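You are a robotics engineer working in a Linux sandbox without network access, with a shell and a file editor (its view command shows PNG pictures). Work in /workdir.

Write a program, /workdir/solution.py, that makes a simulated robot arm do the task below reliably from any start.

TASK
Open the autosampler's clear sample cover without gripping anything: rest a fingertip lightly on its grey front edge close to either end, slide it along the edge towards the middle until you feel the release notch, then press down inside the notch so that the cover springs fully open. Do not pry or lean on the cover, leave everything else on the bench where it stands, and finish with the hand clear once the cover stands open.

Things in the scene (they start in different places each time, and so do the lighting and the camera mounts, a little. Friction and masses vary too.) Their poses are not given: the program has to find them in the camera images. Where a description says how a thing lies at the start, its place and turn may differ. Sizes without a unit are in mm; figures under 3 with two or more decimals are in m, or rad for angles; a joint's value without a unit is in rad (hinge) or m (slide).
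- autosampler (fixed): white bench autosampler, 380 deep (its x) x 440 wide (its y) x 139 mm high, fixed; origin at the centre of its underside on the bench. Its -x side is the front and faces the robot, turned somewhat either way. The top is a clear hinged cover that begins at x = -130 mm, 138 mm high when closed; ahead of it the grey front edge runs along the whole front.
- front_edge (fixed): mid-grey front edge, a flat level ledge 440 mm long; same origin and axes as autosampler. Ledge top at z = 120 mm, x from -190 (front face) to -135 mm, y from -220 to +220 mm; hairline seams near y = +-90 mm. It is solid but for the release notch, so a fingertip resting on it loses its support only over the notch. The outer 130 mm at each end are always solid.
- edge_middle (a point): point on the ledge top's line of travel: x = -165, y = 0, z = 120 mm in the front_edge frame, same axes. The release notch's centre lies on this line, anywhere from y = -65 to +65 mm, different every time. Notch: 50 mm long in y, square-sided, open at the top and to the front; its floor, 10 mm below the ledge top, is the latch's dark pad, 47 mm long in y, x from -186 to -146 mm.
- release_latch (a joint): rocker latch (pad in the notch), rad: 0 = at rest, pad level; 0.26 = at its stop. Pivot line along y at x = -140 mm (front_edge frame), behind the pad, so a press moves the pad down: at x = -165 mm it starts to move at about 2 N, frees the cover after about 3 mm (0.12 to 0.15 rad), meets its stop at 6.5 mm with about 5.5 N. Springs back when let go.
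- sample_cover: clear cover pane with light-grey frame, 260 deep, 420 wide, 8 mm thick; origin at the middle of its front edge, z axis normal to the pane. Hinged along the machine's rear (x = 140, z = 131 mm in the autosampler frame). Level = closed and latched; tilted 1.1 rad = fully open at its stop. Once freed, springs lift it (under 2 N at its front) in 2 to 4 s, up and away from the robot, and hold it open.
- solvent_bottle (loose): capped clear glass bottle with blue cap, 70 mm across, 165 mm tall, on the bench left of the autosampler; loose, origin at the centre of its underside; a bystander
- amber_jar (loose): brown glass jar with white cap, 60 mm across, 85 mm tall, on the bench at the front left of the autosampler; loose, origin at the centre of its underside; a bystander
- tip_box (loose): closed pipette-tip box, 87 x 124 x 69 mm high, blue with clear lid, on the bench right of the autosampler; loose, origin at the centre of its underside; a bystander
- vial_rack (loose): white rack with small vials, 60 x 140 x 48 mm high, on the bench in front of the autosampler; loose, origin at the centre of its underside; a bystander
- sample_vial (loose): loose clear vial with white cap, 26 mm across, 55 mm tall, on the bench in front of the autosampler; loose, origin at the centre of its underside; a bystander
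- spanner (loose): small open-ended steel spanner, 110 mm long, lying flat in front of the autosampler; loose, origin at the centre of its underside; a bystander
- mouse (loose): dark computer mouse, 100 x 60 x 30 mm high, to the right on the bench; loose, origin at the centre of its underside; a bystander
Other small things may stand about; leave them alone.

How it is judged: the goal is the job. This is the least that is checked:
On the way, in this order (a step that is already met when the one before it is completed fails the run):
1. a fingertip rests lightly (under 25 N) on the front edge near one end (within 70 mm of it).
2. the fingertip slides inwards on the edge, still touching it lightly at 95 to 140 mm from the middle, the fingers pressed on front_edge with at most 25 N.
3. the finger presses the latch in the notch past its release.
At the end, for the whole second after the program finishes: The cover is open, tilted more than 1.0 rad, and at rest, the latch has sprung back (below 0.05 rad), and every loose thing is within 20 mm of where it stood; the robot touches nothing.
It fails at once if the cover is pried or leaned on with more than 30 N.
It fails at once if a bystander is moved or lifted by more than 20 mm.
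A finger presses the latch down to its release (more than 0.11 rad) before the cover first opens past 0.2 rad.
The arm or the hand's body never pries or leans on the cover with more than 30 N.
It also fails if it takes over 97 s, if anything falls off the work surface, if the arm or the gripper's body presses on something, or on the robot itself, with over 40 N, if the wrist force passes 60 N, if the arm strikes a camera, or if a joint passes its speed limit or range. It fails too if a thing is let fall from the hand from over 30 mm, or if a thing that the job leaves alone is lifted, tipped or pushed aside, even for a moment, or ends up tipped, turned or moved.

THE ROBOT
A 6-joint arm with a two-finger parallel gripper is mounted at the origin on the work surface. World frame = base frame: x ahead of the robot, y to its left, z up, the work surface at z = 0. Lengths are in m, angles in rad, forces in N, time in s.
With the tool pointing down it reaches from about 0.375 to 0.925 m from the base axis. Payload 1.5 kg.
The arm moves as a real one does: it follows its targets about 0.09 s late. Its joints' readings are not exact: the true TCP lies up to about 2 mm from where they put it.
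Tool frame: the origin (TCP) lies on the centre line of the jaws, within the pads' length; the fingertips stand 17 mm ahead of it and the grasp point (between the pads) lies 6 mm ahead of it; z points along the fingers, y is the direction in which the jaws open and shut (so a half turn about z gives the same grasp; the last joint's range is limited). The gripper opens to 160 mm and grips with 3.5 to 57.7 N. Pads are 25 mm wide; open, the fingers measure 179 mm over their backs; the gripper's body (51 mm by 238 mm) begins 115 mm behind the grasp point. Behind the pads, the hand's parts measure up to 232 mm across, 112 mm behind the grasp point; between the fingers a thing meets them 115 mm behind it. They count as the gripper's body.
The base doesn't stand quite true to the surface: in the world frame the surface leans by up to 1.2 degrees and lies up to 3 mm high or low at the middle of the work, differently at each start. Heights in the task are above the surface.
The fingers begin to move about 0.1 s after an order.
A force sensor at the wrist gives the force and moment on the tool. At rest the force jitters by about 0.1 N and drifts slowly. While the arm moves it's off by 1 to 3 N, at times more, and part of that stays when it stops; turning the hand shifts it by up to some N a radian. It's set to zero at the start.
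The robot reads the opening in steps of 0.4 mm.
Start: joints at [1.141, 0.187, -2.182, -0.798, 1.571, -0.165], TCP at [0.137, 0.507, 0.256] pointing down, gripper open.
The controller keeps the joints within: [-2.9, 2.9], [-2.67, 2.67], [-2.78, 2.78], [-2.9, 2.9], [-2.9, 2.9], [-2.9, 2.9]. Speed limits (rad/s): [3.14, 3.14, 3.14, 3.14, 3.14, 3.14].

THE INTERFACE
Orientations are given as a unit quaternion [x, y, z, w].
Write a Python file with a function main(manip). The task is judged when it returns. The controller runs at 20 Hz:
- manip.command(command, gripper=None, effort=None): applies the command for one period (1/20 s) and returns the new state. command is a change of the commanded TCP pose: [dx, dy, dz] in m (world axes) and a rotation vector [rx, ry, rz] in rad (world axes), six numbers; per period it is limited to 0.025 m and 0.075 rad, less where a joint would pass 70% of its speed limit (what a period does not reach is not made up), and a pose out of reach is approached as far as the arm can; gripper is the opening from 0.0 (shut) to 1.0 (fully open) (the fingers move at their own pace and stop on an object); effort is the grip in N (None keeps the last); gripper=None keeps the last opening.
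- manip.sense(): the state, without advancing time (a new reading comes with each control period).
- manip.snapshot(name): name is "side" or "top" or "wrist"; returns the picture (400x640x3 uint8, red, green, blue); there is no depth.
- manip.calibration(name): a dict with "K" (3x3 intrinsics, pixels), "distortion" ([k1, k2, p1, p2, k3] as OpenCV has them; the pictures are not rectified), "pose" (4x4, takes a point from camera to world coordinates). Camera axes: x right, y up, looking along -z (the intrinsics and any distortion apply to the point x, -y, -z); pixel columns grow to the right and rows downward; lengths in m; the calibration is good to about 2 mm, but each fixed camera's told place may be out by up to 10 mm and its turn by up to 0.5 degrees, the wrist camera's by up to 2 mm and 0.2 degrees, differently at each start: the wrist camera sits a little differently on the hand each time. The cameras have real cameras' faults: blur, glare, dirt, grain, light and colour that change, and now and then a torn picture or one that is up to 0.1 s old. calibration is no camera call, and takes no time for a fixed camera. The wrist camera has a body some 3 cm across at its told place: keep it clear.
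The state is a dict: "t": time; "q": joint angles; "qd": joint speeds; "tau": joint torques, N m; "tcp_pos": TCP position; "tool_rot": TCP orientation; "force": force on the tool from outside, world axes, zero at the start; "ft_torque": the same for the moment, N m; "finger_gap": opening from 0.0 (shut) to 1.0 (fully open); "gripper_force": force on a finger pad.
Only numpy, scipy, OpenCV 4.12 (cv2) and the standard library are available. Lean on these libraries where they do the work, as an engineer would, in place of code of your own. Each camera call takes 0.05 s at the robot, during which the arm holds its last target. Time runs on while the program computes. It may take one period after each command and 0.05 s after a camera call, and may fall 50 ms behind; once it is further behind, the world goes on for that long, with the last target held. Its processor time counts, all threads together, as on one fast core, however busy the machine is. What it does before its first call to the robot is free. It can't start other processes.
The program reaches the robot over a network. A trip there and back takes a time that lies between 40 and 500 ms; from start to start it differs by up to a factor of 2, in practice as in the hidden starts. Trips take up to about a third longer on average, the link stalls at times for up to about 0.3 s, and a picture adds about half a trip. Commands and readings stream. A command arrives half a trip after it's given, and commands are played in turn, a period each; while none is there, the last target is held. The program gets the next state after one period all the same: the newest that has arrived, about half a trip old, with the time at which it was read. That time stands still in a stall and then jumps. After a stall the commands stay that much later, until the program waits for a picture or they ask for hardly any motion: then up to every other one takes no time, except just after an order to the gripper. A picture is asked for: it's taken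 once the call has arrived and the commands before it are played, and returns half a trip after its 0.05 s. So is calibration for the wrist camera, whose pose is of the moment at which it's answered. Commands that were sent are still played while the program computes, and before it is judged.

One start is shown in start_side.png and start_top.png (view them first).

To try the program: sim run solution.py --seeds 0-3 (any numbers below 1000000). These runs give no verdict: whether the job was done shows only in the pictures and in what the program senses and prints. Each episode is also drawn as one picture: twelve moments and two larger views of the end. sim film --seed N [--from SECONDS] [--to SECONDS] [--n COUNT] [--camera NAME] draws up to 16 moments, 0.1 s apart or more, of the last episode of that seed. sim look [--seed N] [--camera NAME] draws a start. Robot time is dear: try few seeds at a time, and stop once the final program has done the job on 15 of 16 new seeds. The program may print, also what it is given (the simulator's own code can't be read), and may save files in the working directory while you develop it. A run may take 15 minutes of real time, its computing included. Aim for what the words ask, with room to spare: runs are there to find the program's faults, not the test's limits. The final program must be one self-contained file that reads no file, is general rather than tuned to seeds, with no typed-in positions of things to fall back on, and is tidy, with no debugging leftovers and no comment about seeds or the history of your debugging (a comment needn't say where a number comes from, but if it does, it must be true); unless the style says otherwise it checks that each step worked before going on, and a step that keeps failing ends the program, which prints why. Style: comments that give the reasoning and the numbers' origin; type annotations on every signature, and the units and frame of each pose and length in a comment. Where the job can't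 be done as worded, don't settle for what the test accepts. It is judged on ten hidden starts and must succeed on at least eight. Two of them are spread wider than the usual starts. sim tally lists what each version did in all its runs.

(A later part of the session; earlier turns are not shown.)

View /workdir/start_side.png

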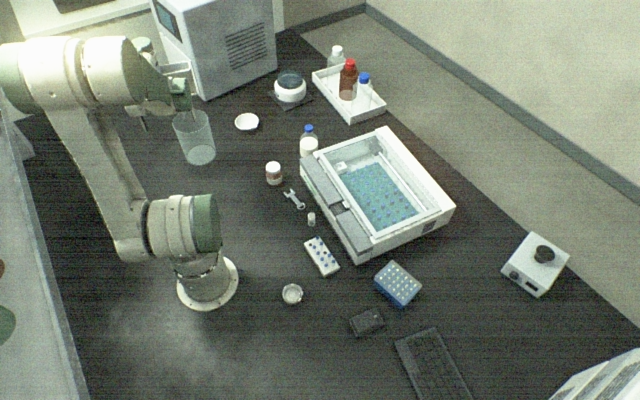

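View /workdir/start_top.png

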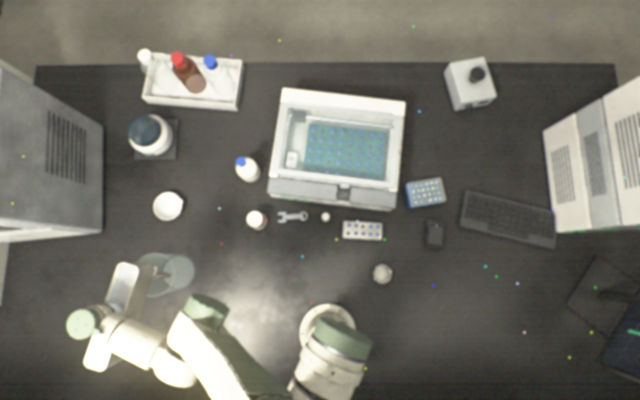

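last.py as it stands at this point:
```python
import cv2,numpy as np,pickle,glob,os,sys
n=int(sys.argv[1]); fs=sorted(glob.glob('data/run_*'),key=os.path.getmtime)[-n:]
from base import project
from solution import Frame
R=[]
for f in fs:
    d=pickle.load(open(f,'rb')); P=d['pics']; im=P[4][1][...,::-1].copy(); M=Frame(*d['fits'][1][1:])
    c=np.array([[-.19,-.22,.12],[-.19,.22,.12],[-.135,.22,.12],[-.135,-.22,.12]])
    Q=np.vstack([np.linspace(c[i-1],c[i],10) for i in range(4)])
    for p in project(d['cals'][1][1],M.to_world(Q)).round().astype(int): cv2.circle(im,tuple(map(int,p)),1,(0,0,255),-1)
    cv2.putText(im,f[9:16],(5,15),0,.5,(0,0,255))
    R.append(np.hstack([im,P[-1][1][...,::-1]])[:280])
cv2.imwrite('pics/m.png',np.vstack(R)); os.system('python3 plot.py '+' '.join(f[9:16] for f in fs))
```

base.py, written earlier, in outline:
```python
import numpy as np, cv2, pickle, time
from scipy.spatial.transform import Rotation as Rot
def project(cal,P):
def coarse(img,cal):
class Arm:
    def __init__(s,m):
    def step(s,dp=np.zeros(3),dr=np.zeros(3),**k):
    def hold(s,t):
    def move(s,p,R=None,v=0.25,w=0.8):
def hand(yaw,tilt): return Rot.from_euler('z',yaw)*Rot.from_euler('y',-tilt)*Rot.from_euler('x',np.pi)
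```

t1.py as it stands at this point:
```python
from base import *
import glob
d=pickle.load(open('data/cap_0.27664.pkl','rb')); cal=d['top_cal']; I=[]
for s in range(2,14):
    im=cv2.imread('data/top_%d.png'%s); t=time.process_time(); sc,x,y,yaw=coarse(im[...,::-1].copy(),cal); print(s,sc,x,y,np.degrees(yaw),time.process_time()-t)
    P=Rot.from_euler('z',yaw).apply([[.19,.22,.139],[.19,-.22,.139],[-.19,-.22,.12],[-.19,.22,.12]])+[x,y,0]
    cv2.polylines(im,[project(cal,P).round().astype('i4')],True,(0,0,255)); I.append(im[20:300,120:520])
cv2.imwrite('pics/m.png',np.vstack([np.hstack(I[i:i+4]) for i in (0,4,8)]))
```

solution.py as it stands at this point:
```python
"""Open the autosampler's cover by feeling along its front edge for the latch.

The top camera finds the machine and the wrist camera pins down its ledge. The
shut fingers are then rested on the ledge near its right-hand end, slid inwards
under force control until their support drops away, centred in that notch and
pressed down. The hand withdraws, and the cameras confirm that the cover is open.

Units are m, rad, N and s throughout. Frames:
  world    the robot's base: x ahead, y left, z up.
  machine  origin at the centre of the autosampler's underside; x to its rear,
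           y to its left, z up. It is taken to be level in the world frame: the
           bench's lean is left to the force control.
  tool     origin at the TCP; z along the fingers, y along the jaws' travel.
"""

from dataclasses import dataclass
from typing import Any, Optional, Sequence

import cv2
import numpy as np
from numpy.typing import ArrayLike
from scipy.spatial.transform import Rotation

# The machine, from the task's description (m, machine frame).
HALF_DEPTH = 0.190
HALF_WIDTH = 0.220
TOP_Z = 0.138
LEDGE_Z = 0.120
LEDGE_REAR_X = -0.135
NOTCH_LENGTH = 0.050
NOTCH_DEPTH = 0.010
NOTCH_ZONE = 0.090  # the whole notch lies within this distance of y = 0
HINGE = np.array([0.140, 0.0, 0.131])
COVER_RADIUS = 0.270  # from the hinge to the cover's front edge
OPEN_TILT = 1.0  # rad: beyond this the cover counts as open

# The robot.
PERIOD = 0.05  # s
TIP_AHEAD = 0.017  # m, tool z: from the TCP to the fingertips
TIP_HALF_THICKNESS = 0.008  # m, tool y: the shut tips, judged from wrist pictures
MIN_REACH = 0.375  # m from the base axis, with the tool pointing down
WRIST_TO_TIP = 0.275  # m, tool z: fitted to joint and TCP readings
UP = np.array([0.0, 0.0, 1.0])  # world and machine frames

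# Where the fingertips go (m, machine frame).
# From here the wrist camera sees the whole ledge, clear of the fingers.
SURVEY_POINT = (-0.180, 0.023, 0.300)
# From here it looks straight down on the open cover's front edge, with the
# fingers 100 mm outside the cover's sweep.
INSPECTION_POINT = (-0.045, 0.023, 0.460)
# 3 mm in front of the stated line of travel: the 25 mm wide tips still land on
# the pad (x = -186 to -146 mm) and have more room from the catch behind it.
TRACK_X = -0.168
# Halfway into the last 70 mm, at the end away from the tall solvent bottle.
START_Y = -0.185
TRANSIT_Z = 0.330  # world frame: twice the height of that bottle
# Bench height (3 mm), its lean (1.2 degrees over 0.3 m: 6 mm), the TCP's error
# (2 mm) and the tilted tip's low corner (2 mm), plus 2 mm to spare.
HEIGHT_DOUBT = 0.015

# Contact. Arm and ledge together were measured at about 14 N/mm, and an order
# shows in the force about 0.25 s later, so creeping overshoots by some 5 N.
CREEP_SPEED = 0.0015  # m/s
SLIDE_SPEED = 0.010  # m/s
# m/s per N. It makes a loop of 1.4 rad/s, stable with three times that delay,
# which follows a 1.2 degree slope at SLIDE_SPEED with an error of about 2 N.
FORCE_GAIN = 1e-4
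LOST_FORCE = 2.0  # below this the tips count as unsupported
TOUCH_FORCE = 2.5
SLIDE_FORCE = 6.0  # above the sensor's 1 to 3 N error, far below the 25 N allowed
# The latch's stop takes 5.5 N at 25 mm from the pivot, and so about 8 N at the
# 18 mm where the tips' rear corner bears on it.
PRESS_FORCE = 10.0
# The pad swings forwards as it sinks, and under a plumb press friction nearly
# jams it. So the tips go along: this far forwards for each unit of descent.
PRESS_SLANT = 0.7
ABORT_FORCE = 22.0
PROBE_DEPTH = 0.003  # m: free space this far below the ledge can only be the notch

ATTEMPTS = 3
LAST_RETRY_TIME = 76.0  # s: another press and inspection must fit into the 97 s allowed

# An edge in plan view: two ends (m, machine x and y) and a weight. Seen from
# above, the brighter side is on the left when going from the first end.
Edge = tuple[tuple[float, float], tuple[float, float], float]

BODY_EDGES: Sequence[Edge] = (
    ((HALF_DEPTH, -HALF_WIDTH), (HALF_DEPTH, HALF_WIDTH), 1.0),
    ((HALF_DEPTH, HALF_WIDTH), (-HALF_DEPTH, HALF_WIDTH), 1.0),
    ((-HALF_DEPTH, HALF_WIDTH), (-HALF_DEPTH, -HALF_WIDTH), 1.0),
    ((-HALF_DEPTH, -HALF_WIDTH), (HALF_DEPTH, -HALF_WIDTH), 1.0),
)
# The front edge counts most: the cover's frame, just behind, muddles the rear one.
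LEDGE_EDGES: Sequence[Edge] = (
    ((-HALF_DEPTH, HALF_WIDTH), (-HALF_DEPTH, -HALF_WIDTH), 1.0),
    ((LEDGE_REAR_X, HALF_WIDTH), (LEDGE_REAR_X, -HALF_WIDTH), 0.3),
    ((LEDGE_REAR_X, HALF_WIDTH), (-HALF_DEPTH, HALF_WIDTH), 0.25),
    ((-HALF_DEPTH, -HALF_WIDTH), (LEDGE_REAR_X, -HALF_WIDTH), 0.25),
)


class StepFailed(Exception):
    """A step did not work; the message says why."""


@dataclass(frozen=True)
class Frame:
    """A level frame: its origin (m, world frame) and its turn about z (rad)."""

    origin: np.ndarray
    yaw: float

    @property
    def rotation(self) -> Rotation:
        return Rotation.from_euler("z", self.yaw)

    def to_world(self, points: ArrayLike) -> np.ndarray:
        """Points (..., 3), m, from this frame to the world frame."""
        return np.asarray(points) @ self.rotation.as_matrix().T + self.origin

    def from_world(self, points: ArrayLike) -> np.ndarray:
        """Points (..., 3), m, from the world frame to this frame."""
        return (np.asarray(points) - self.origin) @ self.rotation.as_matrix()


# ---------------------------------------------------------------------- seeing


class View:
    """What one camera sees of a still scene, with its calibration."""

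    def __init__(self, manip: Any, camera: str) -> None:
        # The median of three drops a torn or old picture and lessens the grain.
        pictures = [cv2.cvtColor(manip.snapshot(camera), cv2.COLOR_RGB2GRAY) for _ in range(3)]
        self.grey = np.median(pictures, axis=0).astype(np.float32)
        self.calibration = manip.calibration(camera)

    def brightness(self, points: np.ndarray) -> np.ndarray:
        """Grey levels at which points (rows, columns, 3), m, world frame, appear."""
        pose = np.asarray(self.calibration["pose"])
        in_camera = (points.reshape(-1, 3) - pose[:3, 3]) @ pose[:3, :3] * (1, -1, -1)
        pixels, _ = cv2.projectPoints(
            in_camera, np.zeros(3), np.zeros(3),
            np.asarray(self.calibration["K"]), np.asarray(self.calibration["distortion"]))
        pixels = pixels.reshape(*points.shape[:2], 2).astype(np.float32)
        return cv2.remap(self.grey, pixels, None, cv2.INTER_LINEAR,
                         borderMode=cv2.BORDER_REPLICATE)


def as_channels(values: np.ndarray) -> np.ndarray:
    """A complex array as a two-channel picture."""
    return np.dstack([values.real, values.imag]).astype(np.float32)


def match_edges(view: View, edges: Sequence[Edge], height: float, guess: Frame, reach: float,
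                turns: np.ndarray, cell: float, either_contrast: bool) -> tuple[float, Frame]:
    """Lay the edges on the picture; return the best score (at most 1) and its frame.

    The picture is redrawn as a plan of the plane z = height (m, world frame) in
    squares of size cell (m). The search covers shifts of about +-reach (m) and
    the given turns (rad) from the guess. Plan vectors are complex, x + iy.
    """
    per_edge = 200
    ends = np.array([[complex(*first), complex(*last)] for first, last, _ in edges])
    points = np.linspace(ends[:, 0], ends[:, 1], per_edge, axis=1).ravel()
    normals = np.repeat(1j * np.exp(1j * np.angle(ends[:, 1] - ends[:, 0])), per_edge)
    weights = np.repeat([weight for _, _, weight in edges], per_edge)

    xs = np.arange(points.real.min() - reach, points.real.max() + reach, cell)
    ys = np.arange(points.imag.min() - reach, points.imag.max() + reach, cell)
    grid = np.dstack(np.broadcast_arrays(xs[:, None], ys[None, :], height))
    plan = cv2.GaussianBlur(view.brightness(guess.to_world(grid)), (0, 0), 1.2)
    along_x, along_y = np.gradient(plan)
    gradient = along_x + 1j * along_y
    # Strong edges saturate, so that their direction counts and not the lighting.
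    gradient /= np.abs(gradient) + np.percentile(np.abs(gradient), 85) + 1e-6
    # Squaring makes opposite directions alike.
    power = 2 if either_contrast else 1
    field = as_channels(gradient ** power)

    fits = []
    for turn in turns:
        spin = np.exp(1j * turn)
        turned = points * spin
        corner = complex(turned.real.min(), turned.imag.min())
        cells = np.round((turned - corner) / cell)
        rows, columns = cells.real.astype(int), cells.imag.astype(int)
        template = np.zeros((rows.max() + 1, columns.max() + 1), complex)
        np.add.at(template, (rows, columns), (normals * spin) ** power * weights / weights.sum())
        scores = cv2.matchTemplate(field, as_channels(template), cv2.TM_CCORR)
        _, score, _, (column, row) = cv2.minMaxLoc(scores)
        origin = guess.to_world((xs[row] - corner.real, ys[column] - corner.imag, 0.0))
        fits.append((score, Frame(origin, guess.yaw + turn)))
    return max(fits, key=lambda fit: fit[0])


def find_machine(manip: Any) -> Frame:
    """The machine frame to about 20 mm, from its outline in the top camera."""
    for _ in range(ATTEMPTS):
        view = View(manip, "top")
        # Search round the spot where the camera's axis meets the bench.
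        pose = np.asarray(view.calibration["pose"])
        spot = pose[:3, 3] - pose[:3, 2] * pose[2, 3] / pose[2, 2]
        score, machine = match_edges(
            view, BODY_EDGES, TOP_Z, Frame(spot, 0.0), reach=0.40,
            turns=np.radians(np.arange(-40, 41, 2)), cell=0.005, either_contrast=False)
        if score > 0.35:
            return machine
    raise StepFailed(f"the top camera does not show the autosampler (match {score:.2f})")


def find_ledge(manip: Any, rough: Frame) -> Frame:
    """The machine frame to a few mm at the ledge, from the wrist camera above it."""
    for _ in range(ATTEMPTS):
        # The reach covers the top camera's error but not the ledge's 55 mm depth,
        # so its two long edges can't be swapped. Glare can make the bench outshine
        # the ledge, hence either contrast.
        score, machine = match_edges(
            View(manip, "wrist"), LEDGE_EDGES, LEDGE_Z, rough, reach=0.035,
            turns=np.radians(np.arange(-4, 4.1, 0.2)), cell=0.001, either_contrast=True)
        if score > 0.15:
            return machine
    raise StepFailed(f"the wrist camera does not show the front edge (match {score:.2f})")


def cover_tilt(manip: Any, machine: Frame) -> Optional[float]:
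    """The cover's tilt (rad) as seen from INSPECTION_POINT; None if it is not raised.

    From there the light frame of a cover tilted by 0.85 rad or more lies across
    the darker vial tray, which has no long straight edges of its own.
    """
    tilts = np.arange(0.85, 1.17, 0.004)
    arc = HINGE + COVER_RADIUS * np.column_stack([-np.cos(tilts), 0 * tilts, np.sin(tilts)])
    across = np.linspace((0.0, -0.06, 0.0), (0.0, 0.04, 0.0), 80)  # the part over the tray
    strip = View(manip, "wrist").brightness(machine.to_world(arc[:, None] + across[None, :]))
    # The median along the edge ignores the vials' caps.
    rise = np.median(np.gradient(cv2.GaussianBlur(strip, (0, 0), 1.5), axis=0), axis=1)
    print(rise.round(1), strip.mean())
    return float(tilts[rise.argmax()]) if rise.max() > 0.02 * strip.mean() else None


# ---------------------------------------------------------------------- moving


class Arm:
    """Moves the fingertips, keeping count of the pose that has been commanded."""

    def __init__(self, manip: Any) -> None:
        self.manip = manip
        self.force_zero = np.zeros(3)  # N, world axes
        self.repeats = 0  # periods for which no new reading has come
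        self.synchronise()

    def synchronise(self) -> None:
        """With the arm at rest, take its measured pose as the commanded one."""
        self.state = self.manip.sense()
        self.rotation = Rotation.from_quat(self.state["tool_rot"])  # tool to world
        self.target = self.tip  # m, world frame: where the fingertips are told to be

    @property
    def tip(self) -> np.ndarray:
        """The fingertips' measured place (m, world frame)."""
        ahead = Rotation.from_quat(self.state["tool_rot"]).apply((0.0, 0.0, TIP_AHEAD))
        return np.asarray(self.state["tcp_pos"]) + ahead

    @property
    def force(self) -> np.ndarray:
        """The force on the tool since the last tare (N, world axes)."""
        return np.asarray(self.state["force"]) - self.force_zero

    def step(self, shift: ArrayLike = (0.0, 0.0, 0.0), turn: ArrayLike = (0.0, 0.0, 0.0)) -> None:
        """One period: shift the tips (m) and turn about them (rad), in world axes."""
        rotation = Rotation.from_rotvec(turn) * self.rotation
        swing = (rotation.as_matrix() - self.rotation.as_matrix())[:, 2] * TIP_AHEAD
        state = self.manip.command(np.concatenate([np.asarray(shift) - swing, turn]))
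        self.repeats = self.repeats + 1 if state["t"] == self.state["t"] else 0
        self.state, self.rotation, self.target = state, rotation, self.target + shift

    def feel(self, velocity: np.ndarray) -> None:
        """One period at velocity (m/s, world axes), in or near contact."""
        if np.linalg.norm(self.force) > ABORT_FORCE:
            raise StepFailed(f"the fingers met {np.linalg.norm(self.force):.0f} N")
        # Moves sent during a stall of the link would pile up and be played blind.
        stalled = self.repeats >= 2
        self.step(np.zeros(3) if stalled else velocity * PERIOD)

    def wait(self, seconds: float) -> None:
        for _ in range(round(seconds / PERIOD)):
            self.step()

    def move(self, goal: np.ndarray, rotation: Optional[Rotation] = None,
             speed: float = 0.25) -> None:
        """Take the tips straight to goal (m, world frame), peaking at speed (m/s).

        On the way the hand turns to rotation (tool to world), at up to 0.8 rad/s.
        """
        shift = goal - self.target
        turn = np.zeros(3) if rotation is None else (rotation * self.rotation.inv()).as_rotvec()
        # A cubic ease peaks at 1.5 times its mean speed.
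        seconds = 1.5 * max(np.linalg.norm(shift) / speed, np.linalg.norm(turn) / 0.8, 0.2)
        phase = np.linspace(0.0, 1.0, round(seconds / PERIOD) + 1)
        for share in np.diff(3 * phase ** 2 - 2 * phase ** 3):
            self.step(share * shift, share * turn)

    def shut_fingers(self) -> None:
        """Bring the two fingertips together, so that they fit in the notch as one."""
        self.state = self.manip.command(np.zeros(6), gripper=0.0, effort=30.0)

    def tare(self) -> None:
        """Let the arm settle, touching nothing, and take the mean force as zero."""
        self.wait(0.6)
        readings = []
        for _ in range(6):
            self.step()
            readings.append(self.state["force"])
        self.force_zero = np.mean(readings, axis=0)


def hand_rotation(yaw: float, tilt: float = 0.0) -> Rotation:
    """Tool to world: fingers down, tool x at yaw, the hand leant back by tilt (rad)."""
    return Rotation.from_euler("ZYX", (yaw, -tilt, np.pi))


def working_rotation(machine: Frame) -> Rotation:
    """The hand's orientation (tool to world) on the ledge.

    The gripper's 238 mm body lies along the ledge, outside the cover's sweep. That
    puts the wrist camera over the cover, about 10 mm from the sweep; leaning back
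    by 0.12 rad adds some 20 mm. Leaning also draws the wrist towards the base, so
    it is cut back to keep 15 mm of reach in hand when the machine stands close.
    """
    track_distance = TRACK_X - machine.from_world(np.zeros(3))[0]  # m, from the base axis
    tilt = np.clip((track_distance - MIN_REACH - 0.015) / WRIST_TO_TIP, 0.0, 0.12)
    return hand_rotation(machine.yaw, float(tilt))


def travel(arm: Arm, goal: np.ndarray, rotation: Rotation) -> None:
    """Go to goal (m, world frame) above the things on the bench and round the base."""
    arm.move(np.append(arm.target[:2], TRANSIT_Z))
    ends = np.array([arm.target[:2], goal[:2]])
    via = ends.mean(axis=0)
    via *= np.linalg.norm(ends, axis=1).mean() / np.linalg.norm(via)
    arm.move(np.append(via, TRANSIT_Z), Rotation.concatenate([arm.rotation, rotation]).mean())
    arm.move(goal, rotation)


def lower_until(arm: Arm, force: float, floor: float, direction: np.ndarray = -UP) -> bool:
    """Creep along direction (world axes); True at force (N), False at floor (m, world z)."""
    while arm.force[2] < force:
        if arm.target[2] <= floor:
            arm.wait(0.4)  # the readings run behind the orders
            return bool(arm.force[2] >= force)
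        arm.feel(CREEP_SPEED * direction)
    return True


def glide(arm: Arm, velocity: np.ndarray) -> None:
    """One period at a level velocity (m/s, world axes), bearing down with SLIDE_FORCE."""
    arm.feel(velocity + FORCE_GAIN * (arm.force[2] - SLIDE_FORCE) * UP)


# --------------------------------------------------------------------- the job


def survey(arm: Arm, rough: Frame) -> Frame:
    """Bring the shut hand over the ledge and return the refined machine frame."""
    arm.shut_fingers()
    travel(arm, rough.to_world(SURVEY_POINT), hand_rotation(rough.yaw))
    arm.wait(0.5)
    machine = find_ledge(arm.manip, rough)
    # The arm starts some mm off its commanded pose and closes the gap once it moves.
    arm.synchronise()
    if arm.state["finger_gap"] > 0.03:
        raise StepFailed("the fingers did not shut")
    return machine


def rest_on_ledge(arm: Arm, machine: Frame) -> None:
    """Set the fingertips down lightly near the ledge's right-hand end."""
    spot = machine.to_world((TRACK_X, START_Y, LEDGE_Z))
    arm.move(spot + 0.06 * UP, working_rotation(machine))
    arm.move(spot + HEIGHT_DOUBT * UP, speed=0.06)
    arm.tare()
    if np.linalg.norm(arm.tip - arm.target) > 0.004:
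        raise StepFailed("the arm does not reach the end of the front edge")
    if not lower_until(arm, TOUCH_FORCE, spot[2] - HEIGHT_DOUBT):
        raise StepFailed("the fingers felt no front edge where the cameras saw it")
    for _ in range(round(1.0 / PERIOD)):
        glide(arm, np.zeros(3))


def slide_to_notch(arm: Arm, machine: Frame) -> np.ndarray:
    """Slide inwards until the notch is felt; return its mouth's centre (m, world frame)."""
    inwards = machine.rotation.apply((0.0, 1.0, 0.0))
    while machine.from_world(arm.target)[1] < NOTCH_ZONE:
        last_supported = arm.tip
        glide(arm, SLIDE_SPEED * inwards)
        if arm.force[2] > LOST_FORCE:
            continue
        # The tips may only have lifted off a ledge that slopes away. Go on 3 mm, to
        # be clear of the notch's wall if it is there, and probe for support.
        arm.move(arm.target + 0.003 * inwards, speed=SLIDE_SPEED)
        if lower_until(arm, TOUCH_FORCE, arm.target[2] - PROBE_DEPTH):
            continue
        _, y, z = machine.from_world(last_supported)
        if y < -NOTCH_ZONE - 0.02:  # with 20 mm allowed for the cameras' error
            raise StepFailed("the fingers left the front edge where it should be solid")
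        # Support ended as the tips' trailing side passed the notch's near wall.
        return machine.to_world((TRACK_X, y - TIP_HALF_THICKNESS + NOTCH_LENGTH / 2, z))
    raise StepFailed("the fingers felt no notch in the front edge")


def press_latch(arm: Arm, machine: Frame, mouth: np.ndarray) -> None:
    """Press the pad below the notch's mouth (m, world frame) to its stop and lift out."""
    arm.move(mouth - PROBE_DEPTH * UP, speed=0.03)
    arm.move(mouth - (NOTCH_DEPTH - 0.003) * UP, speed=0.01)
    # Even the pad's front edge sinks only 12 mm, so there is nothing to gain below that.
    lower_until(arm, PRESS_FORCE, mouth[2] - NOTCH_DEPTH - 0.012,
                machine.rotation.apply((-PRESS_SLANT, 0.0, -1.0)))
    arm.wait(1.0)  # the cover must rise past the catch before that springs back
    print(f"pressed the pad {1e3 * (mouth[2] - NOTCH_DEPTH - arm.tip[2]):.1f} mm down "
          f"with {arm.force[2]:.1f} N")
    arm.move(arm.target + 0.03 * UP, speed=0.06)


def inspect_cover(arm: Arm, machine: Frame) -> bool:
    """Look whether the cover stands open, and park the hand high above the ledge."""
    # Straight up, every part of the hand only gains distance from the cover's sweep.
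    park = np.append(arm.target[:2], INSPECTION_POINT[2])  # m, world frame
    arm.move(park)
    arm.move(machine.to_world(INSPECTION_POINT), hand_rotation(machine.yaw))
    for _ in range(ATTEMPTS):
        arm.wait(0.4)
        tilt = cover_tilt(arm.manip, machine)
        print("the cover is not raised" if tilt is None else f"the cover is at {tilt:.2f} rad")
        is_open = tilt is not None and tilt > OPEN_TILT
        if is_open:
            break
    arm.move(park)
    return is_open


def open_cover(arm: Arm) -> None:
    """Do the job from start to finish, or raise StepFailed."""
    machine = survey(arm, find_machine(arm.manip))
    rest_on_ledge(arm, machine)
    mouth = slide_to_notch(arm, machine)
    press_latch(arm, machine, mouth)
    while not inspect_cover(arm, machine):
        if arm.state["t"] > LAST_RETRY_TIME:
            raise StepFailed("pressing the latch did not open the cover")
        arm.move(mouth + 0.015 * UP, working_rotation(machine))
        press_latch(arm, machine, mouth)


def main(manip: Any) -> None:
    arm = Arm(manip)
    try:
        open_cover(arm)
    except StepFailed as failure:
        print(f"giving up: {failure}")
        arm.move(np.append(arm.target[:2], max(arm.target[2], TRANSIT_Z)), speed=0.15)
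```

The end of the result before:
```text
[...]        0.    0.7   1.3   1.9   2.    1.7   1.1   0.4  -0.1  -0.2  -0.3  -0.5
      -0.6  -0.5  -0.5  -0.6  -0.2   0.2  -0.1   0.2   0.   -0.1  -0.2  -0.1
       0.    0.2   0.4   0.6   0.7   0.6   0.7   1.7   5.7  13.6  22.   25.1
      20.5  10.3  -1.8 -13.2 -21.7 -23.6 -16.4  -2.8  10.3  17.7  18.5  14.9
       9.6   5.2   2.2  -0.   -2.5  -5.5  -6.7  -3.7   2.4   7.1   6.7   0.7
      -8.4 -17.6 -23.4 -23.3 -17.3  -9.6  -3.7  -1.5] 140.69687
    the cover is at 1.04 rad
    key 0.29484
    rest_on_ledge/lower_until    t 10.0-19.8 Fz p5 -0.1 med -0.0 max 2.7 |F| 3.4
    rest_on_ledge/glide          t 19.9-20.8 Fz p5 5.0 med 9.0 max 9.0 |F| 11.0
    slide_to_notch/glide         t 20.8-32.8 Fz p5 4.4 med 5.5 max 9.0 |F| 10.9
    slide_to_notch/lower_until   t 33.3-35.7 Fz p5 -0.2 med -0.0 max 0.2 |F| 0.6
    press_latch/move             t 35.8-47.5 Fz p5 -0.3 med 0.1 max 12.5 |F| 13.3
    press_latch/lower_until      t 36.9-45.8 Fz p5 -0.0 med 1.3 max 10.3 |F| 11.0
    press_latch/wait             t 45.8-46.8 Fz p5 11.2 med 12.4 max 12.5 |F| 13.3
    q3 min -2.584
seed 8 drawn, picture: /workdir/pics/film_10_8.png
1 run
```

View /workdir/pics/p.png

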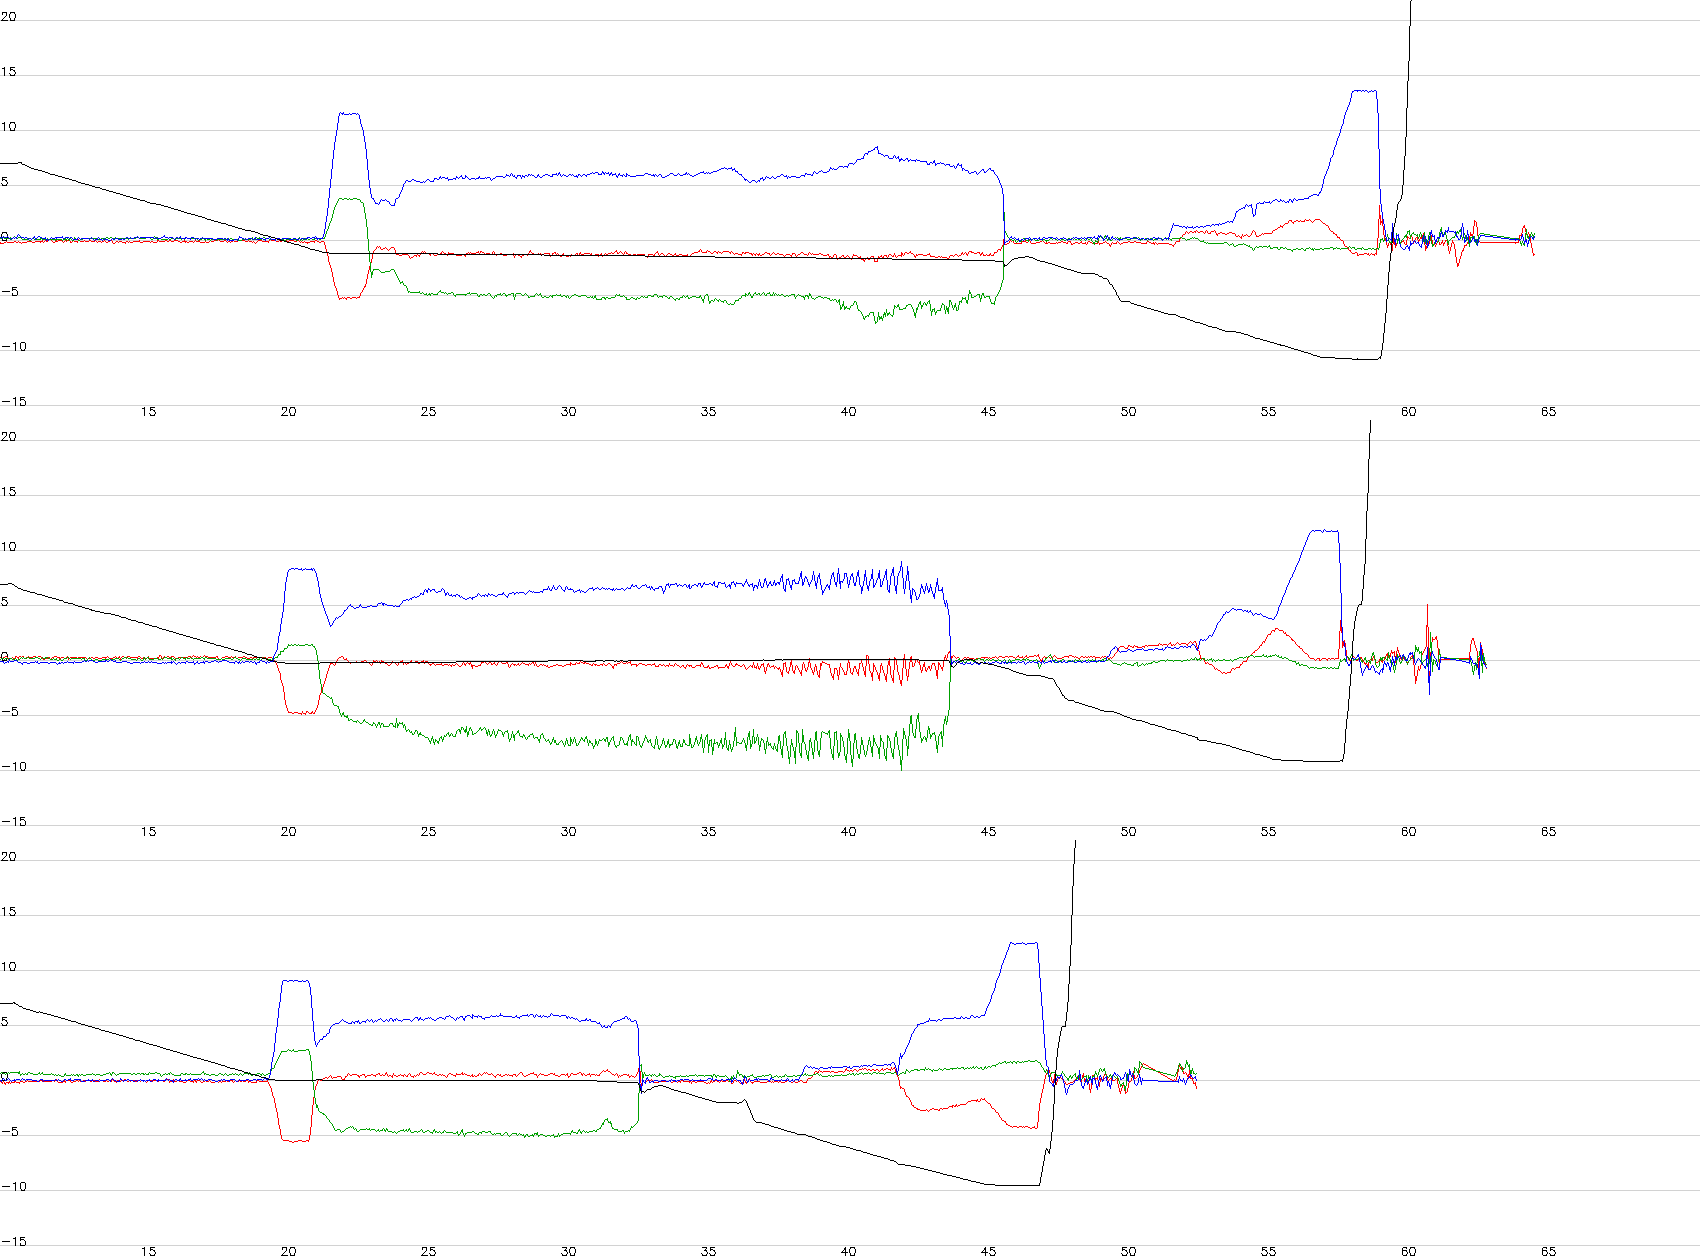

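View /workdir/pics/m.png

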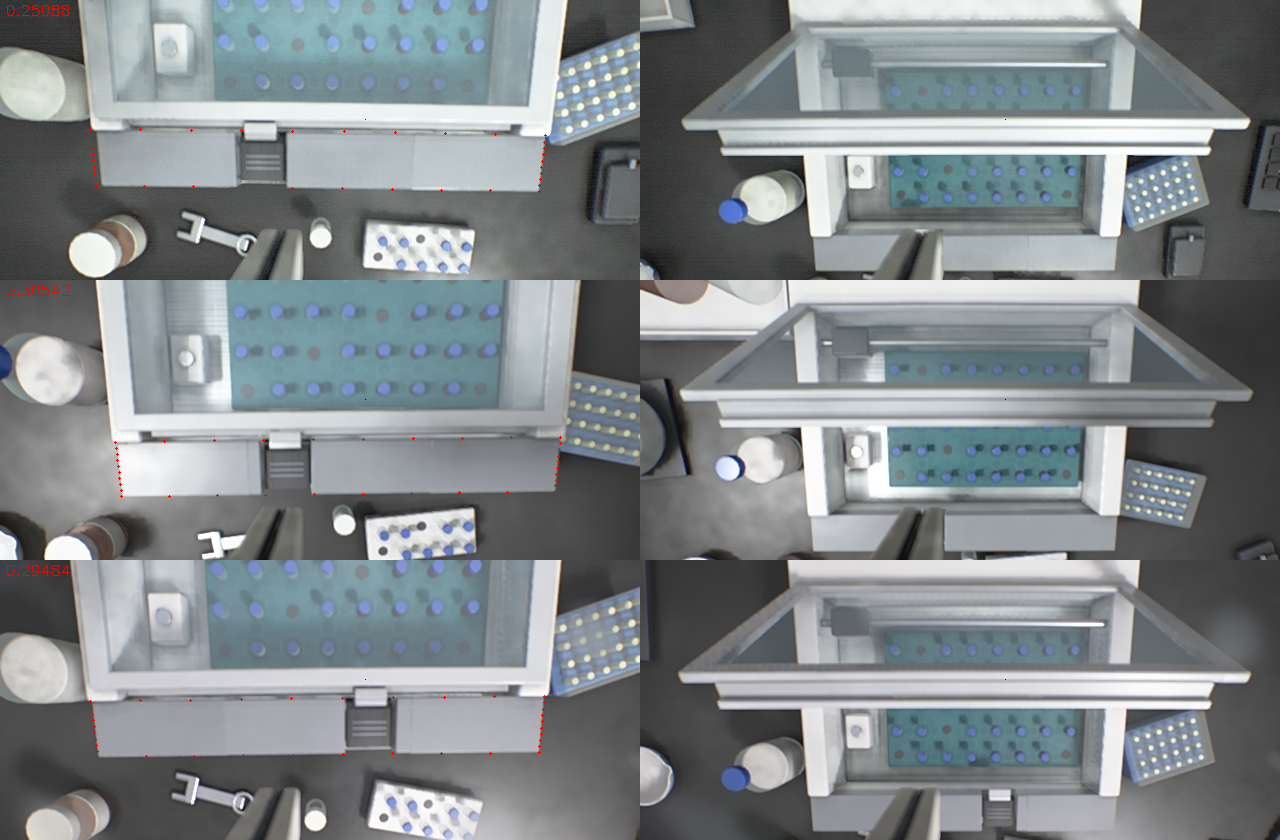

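```bash
cd /workdir; cat > ed.py <<'E'
s=open('solution.py').read()
def rep(a,b):
    global s
    assert s.count(a)==1,a
    s=s.replace(a,b)
a=s.index('def cover_tilt'); b=s.index('# ---------------------------------------------------------------------- moving')
s=s[:a]+'''def cover_tilt(manip: Any, machine: Frame) -> Optional[float]:
    """The cover's tilt (rad) as seen from INSPECTION_POINT; None if it is not up.

    From there the light lip of a cover that is open, or nearly so, lies across the
    darker vial tray, which has no long straight edges of its own.
    """
    angles = np.arange(0.85, 1.10, 0.004)  # rad about the hinge: where to seek the lip
    arc = HINGE + COVER_RADIUS * np.column_stack([-np.cos(angles), 0 * angles, np.sin(angles)])
    over_tray = np.linspace((0.0, -0.06, 0.0), (0.0, 0.04, 0.0), 80)  # m, machine axes
    strip = View(manip, "wrist").brightness(machine.to_world(arc[:, None] + over_tray[None, :]))
    # The median along the lip plays down the vials' caps: in trial pictures they
    # rose by up to 3% of the mean grey level a row, and the lip by about 18%.
    rise = np.median(np.gradient(cv2.GaussianBlur(strip, (0, 0), 1.5), axis=0), axis=1)
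    peaks, _ = find_peaks(rise, height=0.06 * strip.mean())
    return float(angles[peaks[0]] + LIP_DEPTH / COVER_RADIUS) if len(peaks) else None


'''+s[b:]
rep('from scipy.spatial','from scipy.signal import find_peaks\nfrom scipy.spatial')
rep('''counts as open
''','''counts as open
# Not in the description: a lip hangs this far (m) below the cover's front edge,
# as measured in wrist pictures.
LIP_DEPTH = 0.019
''')
rep("about 8 N at the\n# 18 mm where","about 7 N at the\n# 20 mm or so where")
rep('PRESS_SLANT = 0.7','PRESS_SLANT = 0.8')
rep('LAST_RETRY_TIME = 76.0','LAST_RETRY_TIME = 71.0')
rep("overshoots by some 5 N.","overshoots by 5 N or more.")
rep('''    it is cut back to keep 15 mm of reach in hand when the machine stands close.''','''    when the machine stands close it is cut back to keep 25 mm of reach in hand.''')
rep('MIN_REACH - 0.015','MIN_REACH - 0.025')
rep('''    lower_until(arm, PRESS_FORCE, mouth[2] - NOTCH_DEPTH - 0.012,
                machine.rotation.apply((-PRESS_SLANT, 0.0, -1.0)))
''','''    if not lower_until(arm, PRESS_FORCE, mouth[2] - NOTCH_DEPTH - 0.012,
                       machine.rotation.apply((-PRESS_SLANT, 0.0, -1.0))):
        raise StepFailed("the fingers did not feel the latch meet its stop")
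''')
rep('''working_rotation(machine))
        press_latch''','''working_rotation(machine))
        arm.tare()
        press_latch''')
rep('''    inwards = machine.rotation.apply((0.0, 1.0, 0.0))
''','''    inwards = machine.rotation.apply((0.0, 1.0, 0.0))
    loads = []  # N, while the tips are supported
''')
rep('''        if arm.force[2] > LOST_FORCE:
''','''        if arm.force[2] > LOST_FORCE:
            loads.append(arm.force[2])
''')
rep('''        last_supported = arm.tip
''','''        _, y, z = machine.from_world(arm.tip)  # m: the last place with support
''')
rep('''PROBE_DEPTH):
            continue
        _, y, z = machine.from_world(last_supported)
''','''PROBE_DEPTH):
            print(f"lost touch at y = {1e3 * y:.0f} mm and found the edge again")
            continue
''')
rep('''        return machine.to_world((TRACK_X, y - TIP_HALF_THICKNESS + NOTCH_LENGTH / 2, z))
''','''        centre = y - TIP_HALF_THICKNESS + NOTCH_LENGTH / 2
        print(f"slid with {min(loads):.1f} to {max(loads):.1f} N "
              f"and felt the notch at y = {1e3 * centre:.0f} mm")
        return machine.to_world((TRACK_X, centre, z))
''')
rep("loads = []  #","loads = [arm.force[2]]  #")
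rep('''did not shut")
''','''did not shut")
    print(f"the autosampler is at x = {machine.origin[0]:.3f} m, y = {machine.origin[1]:.3f} m, "
          f"turned {machine.yaw:.2f} rad")
''')
rep('''CONTACT''' if 0 else '''LOST_FORCE = 2.0  # below this the tips count as unsupported
TOUCH_FORCE = 2.5
''','''LOST_FORCE = 2.0  # below this the tips count as unsupported
TOUCH_FORCE = 2.5  # above this they count as having landed
''')
rep('ABORT_FORCE = 22.0\n','ABORT_FORCE = 22.0  # in any direction: stop short of the 25 N allowed\n')
rep('''    for _ in range(round(1.0 / PERIOD)):
''','''    for _ in range(round(1.0 / PERIOD)):  # rest there for a second
''')
rep('''        if score > 0.35:
''','''        if score > 0.35:  # about half of what the machine scored in trial pictures
''')
rep('''        if score > 0.15:
''','''        if score > 0.15:  # under half of what the ledge scored in trial pictures
''')
open('solution.py','w').write(s)
E
python3 ed.py; cat solution.py wrap.py > dev.py; cat >> dev.py <<'E'
_pl=press_latch; _n=[]
def press_latch(arm,machine,mouth):
    _n.append(1)
    if len(_n)>1: _pl(arm,machine,mouth)
    else: arm.move(arm.target+.03*UP,speed=.06)
E
sim run dev.py --seeds 9; python3 last.py 1
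for s in $(seq 20 43); do p=$(sim look --seed $s --camera top | cut -d' ' -f2); mv $p data/top_$s.png; done
cat > t1.py <<'E'
from base import *
import solution as S
cal=pickle.load(open('data/cap_0.27664.pkl','rb'))['top_cal']; I=[]
class M:
    def snapshot(s,n): return im[...,::-1].copy()
    def calibration(s,n): return cal
me=S.match_edges
def f(*a,**k):
    r=me(*a,**k); print(s,round(r[0],2),r[1].origin.round(3),round(np.degrees(r[1].yaw))); return r
S.match_edges=f
for s in range(20,44):
    im=cv2.imread('data/top_%d.png'%s); F=S.find_machine(M())
    P=F.to_world([[.19,.22,.139],[.19,-.22,.139],[-.19,-.22,.12],[-.19,.22,.12]])
    cv2.polylines(im,[project(cal,P).round().astype('i4')],True,(0,0,255)); I.append(im[40:270,180:480])
cv2.imwrite('pics/t.png',np.vstack([np.hstack(I[i:i+6]) for i in (0,6,12,18)]))
E
python3 t1.py
```

View /workdir/pics/t.png

```text
seed 9: ran (62.71 s, 0.39 s of it while the program computed)
  peaks (forces smoothed over 0.04 s; joint_speed as a share of its limit): {'wrist_N': 11.66, 'joint_speed': 0.37}
  printed:
    fit 0.72 [ 0.6322 -0.0012  0.    ] 6.0
    fit 0.33 [ 0.6312 -0.005   0.    ] 6.4
    the autosampler is at x = 0.631 m, y = -0.005 m, turned 0.11 rad
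    slid with 2.4 to 7.7 N and felt the notch at y = -59 mm
    the cover is not raised
    the cover is not raised
    the cover is not raised
    pressed the pad 8.0 mm down with 11.8 N
    the cover is at 1.11 rad
    key 0.28556
    rest_on_ledge/lower_until    t 10.1-19.1 Fz p5 -0.4 med -0.3 max 2.9 |F| 3.5
    rest_on_ledge/glide          t 19.1-20.1 Fz p5 4.8 med 7.4 max 7.6 |F| 9.1
    slide_to_notch/glide         t 20.1-31.1 Fz p5 3.7 med 5.0 max 7.5 |F| 9.1
    slide_to_notch/lower_until   t 31.7-34.0 Fz p5 -0.5 med -0.4 max -0.2 |F| 0.8
    press_latch/move             t 34.1-34.7 Fz p5 -0.9 med -0.4 max 0.1 |F| 1.2
    press_latch/press_latch      t 44.8-56.3 Fz p5 -0.4 med 1.1 max 11.5 |F| 11.6
    q3 min -2.585
seed 9 drawn, picture: /workdir/pics/film_11_9.png
1 run
20 0.72 [0.611 0.071 0.   ] 0
21 0.67 [0.616 0.126 0.   ] -10
22 0.58 [0.68  0.019 0.   ] 4
23 0.63 [0.626 0.111 0.   ] -10
24 0.69 [ 0.608 -0.112  0.   ] -2
25 0.62 [ 0.708 -0.012  0.   ] -2
26 0.67 [ 0.633 -0.107  0.   ] 2
27 0.62 [0.667 0.015 0.   ] -6
28 0.66 [0.612 0.031 0.   ] -12
29 0.66 [ 0.7   -0.086  0.   ] -4
30 0.7 [ 0.61  -0.096  0.   ] 4
31 0.72 [ 0.653 -0.077  0.   ] -2
32 0.68 [0.59  0.109 0.   ] -4
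33 0.58 [0.719 0.015 0.   ] -8
34 0.7 [0.608 0.048 0.   ] 2
35 0.6 [ 0.691 -0.109  0.   ] 10
36 0.59 [0.66  0.044 0.   ] -4
37 0.69 [0.66  0.059 0.   ] 4
38 0.62 [ 0.668 -0.062  0.   ] 2
39 0.65 [0.72  0.019 0.   ] -4
40 0.67 [ 0.676 -0.069  0.   ] -10
41 0.55 [0.672 0.11  0.   ] 6
42 0.64 [0.668 0.033 0.   ] 2
43 0.69 [ 0.597 -0.055  0.   ] 6
```

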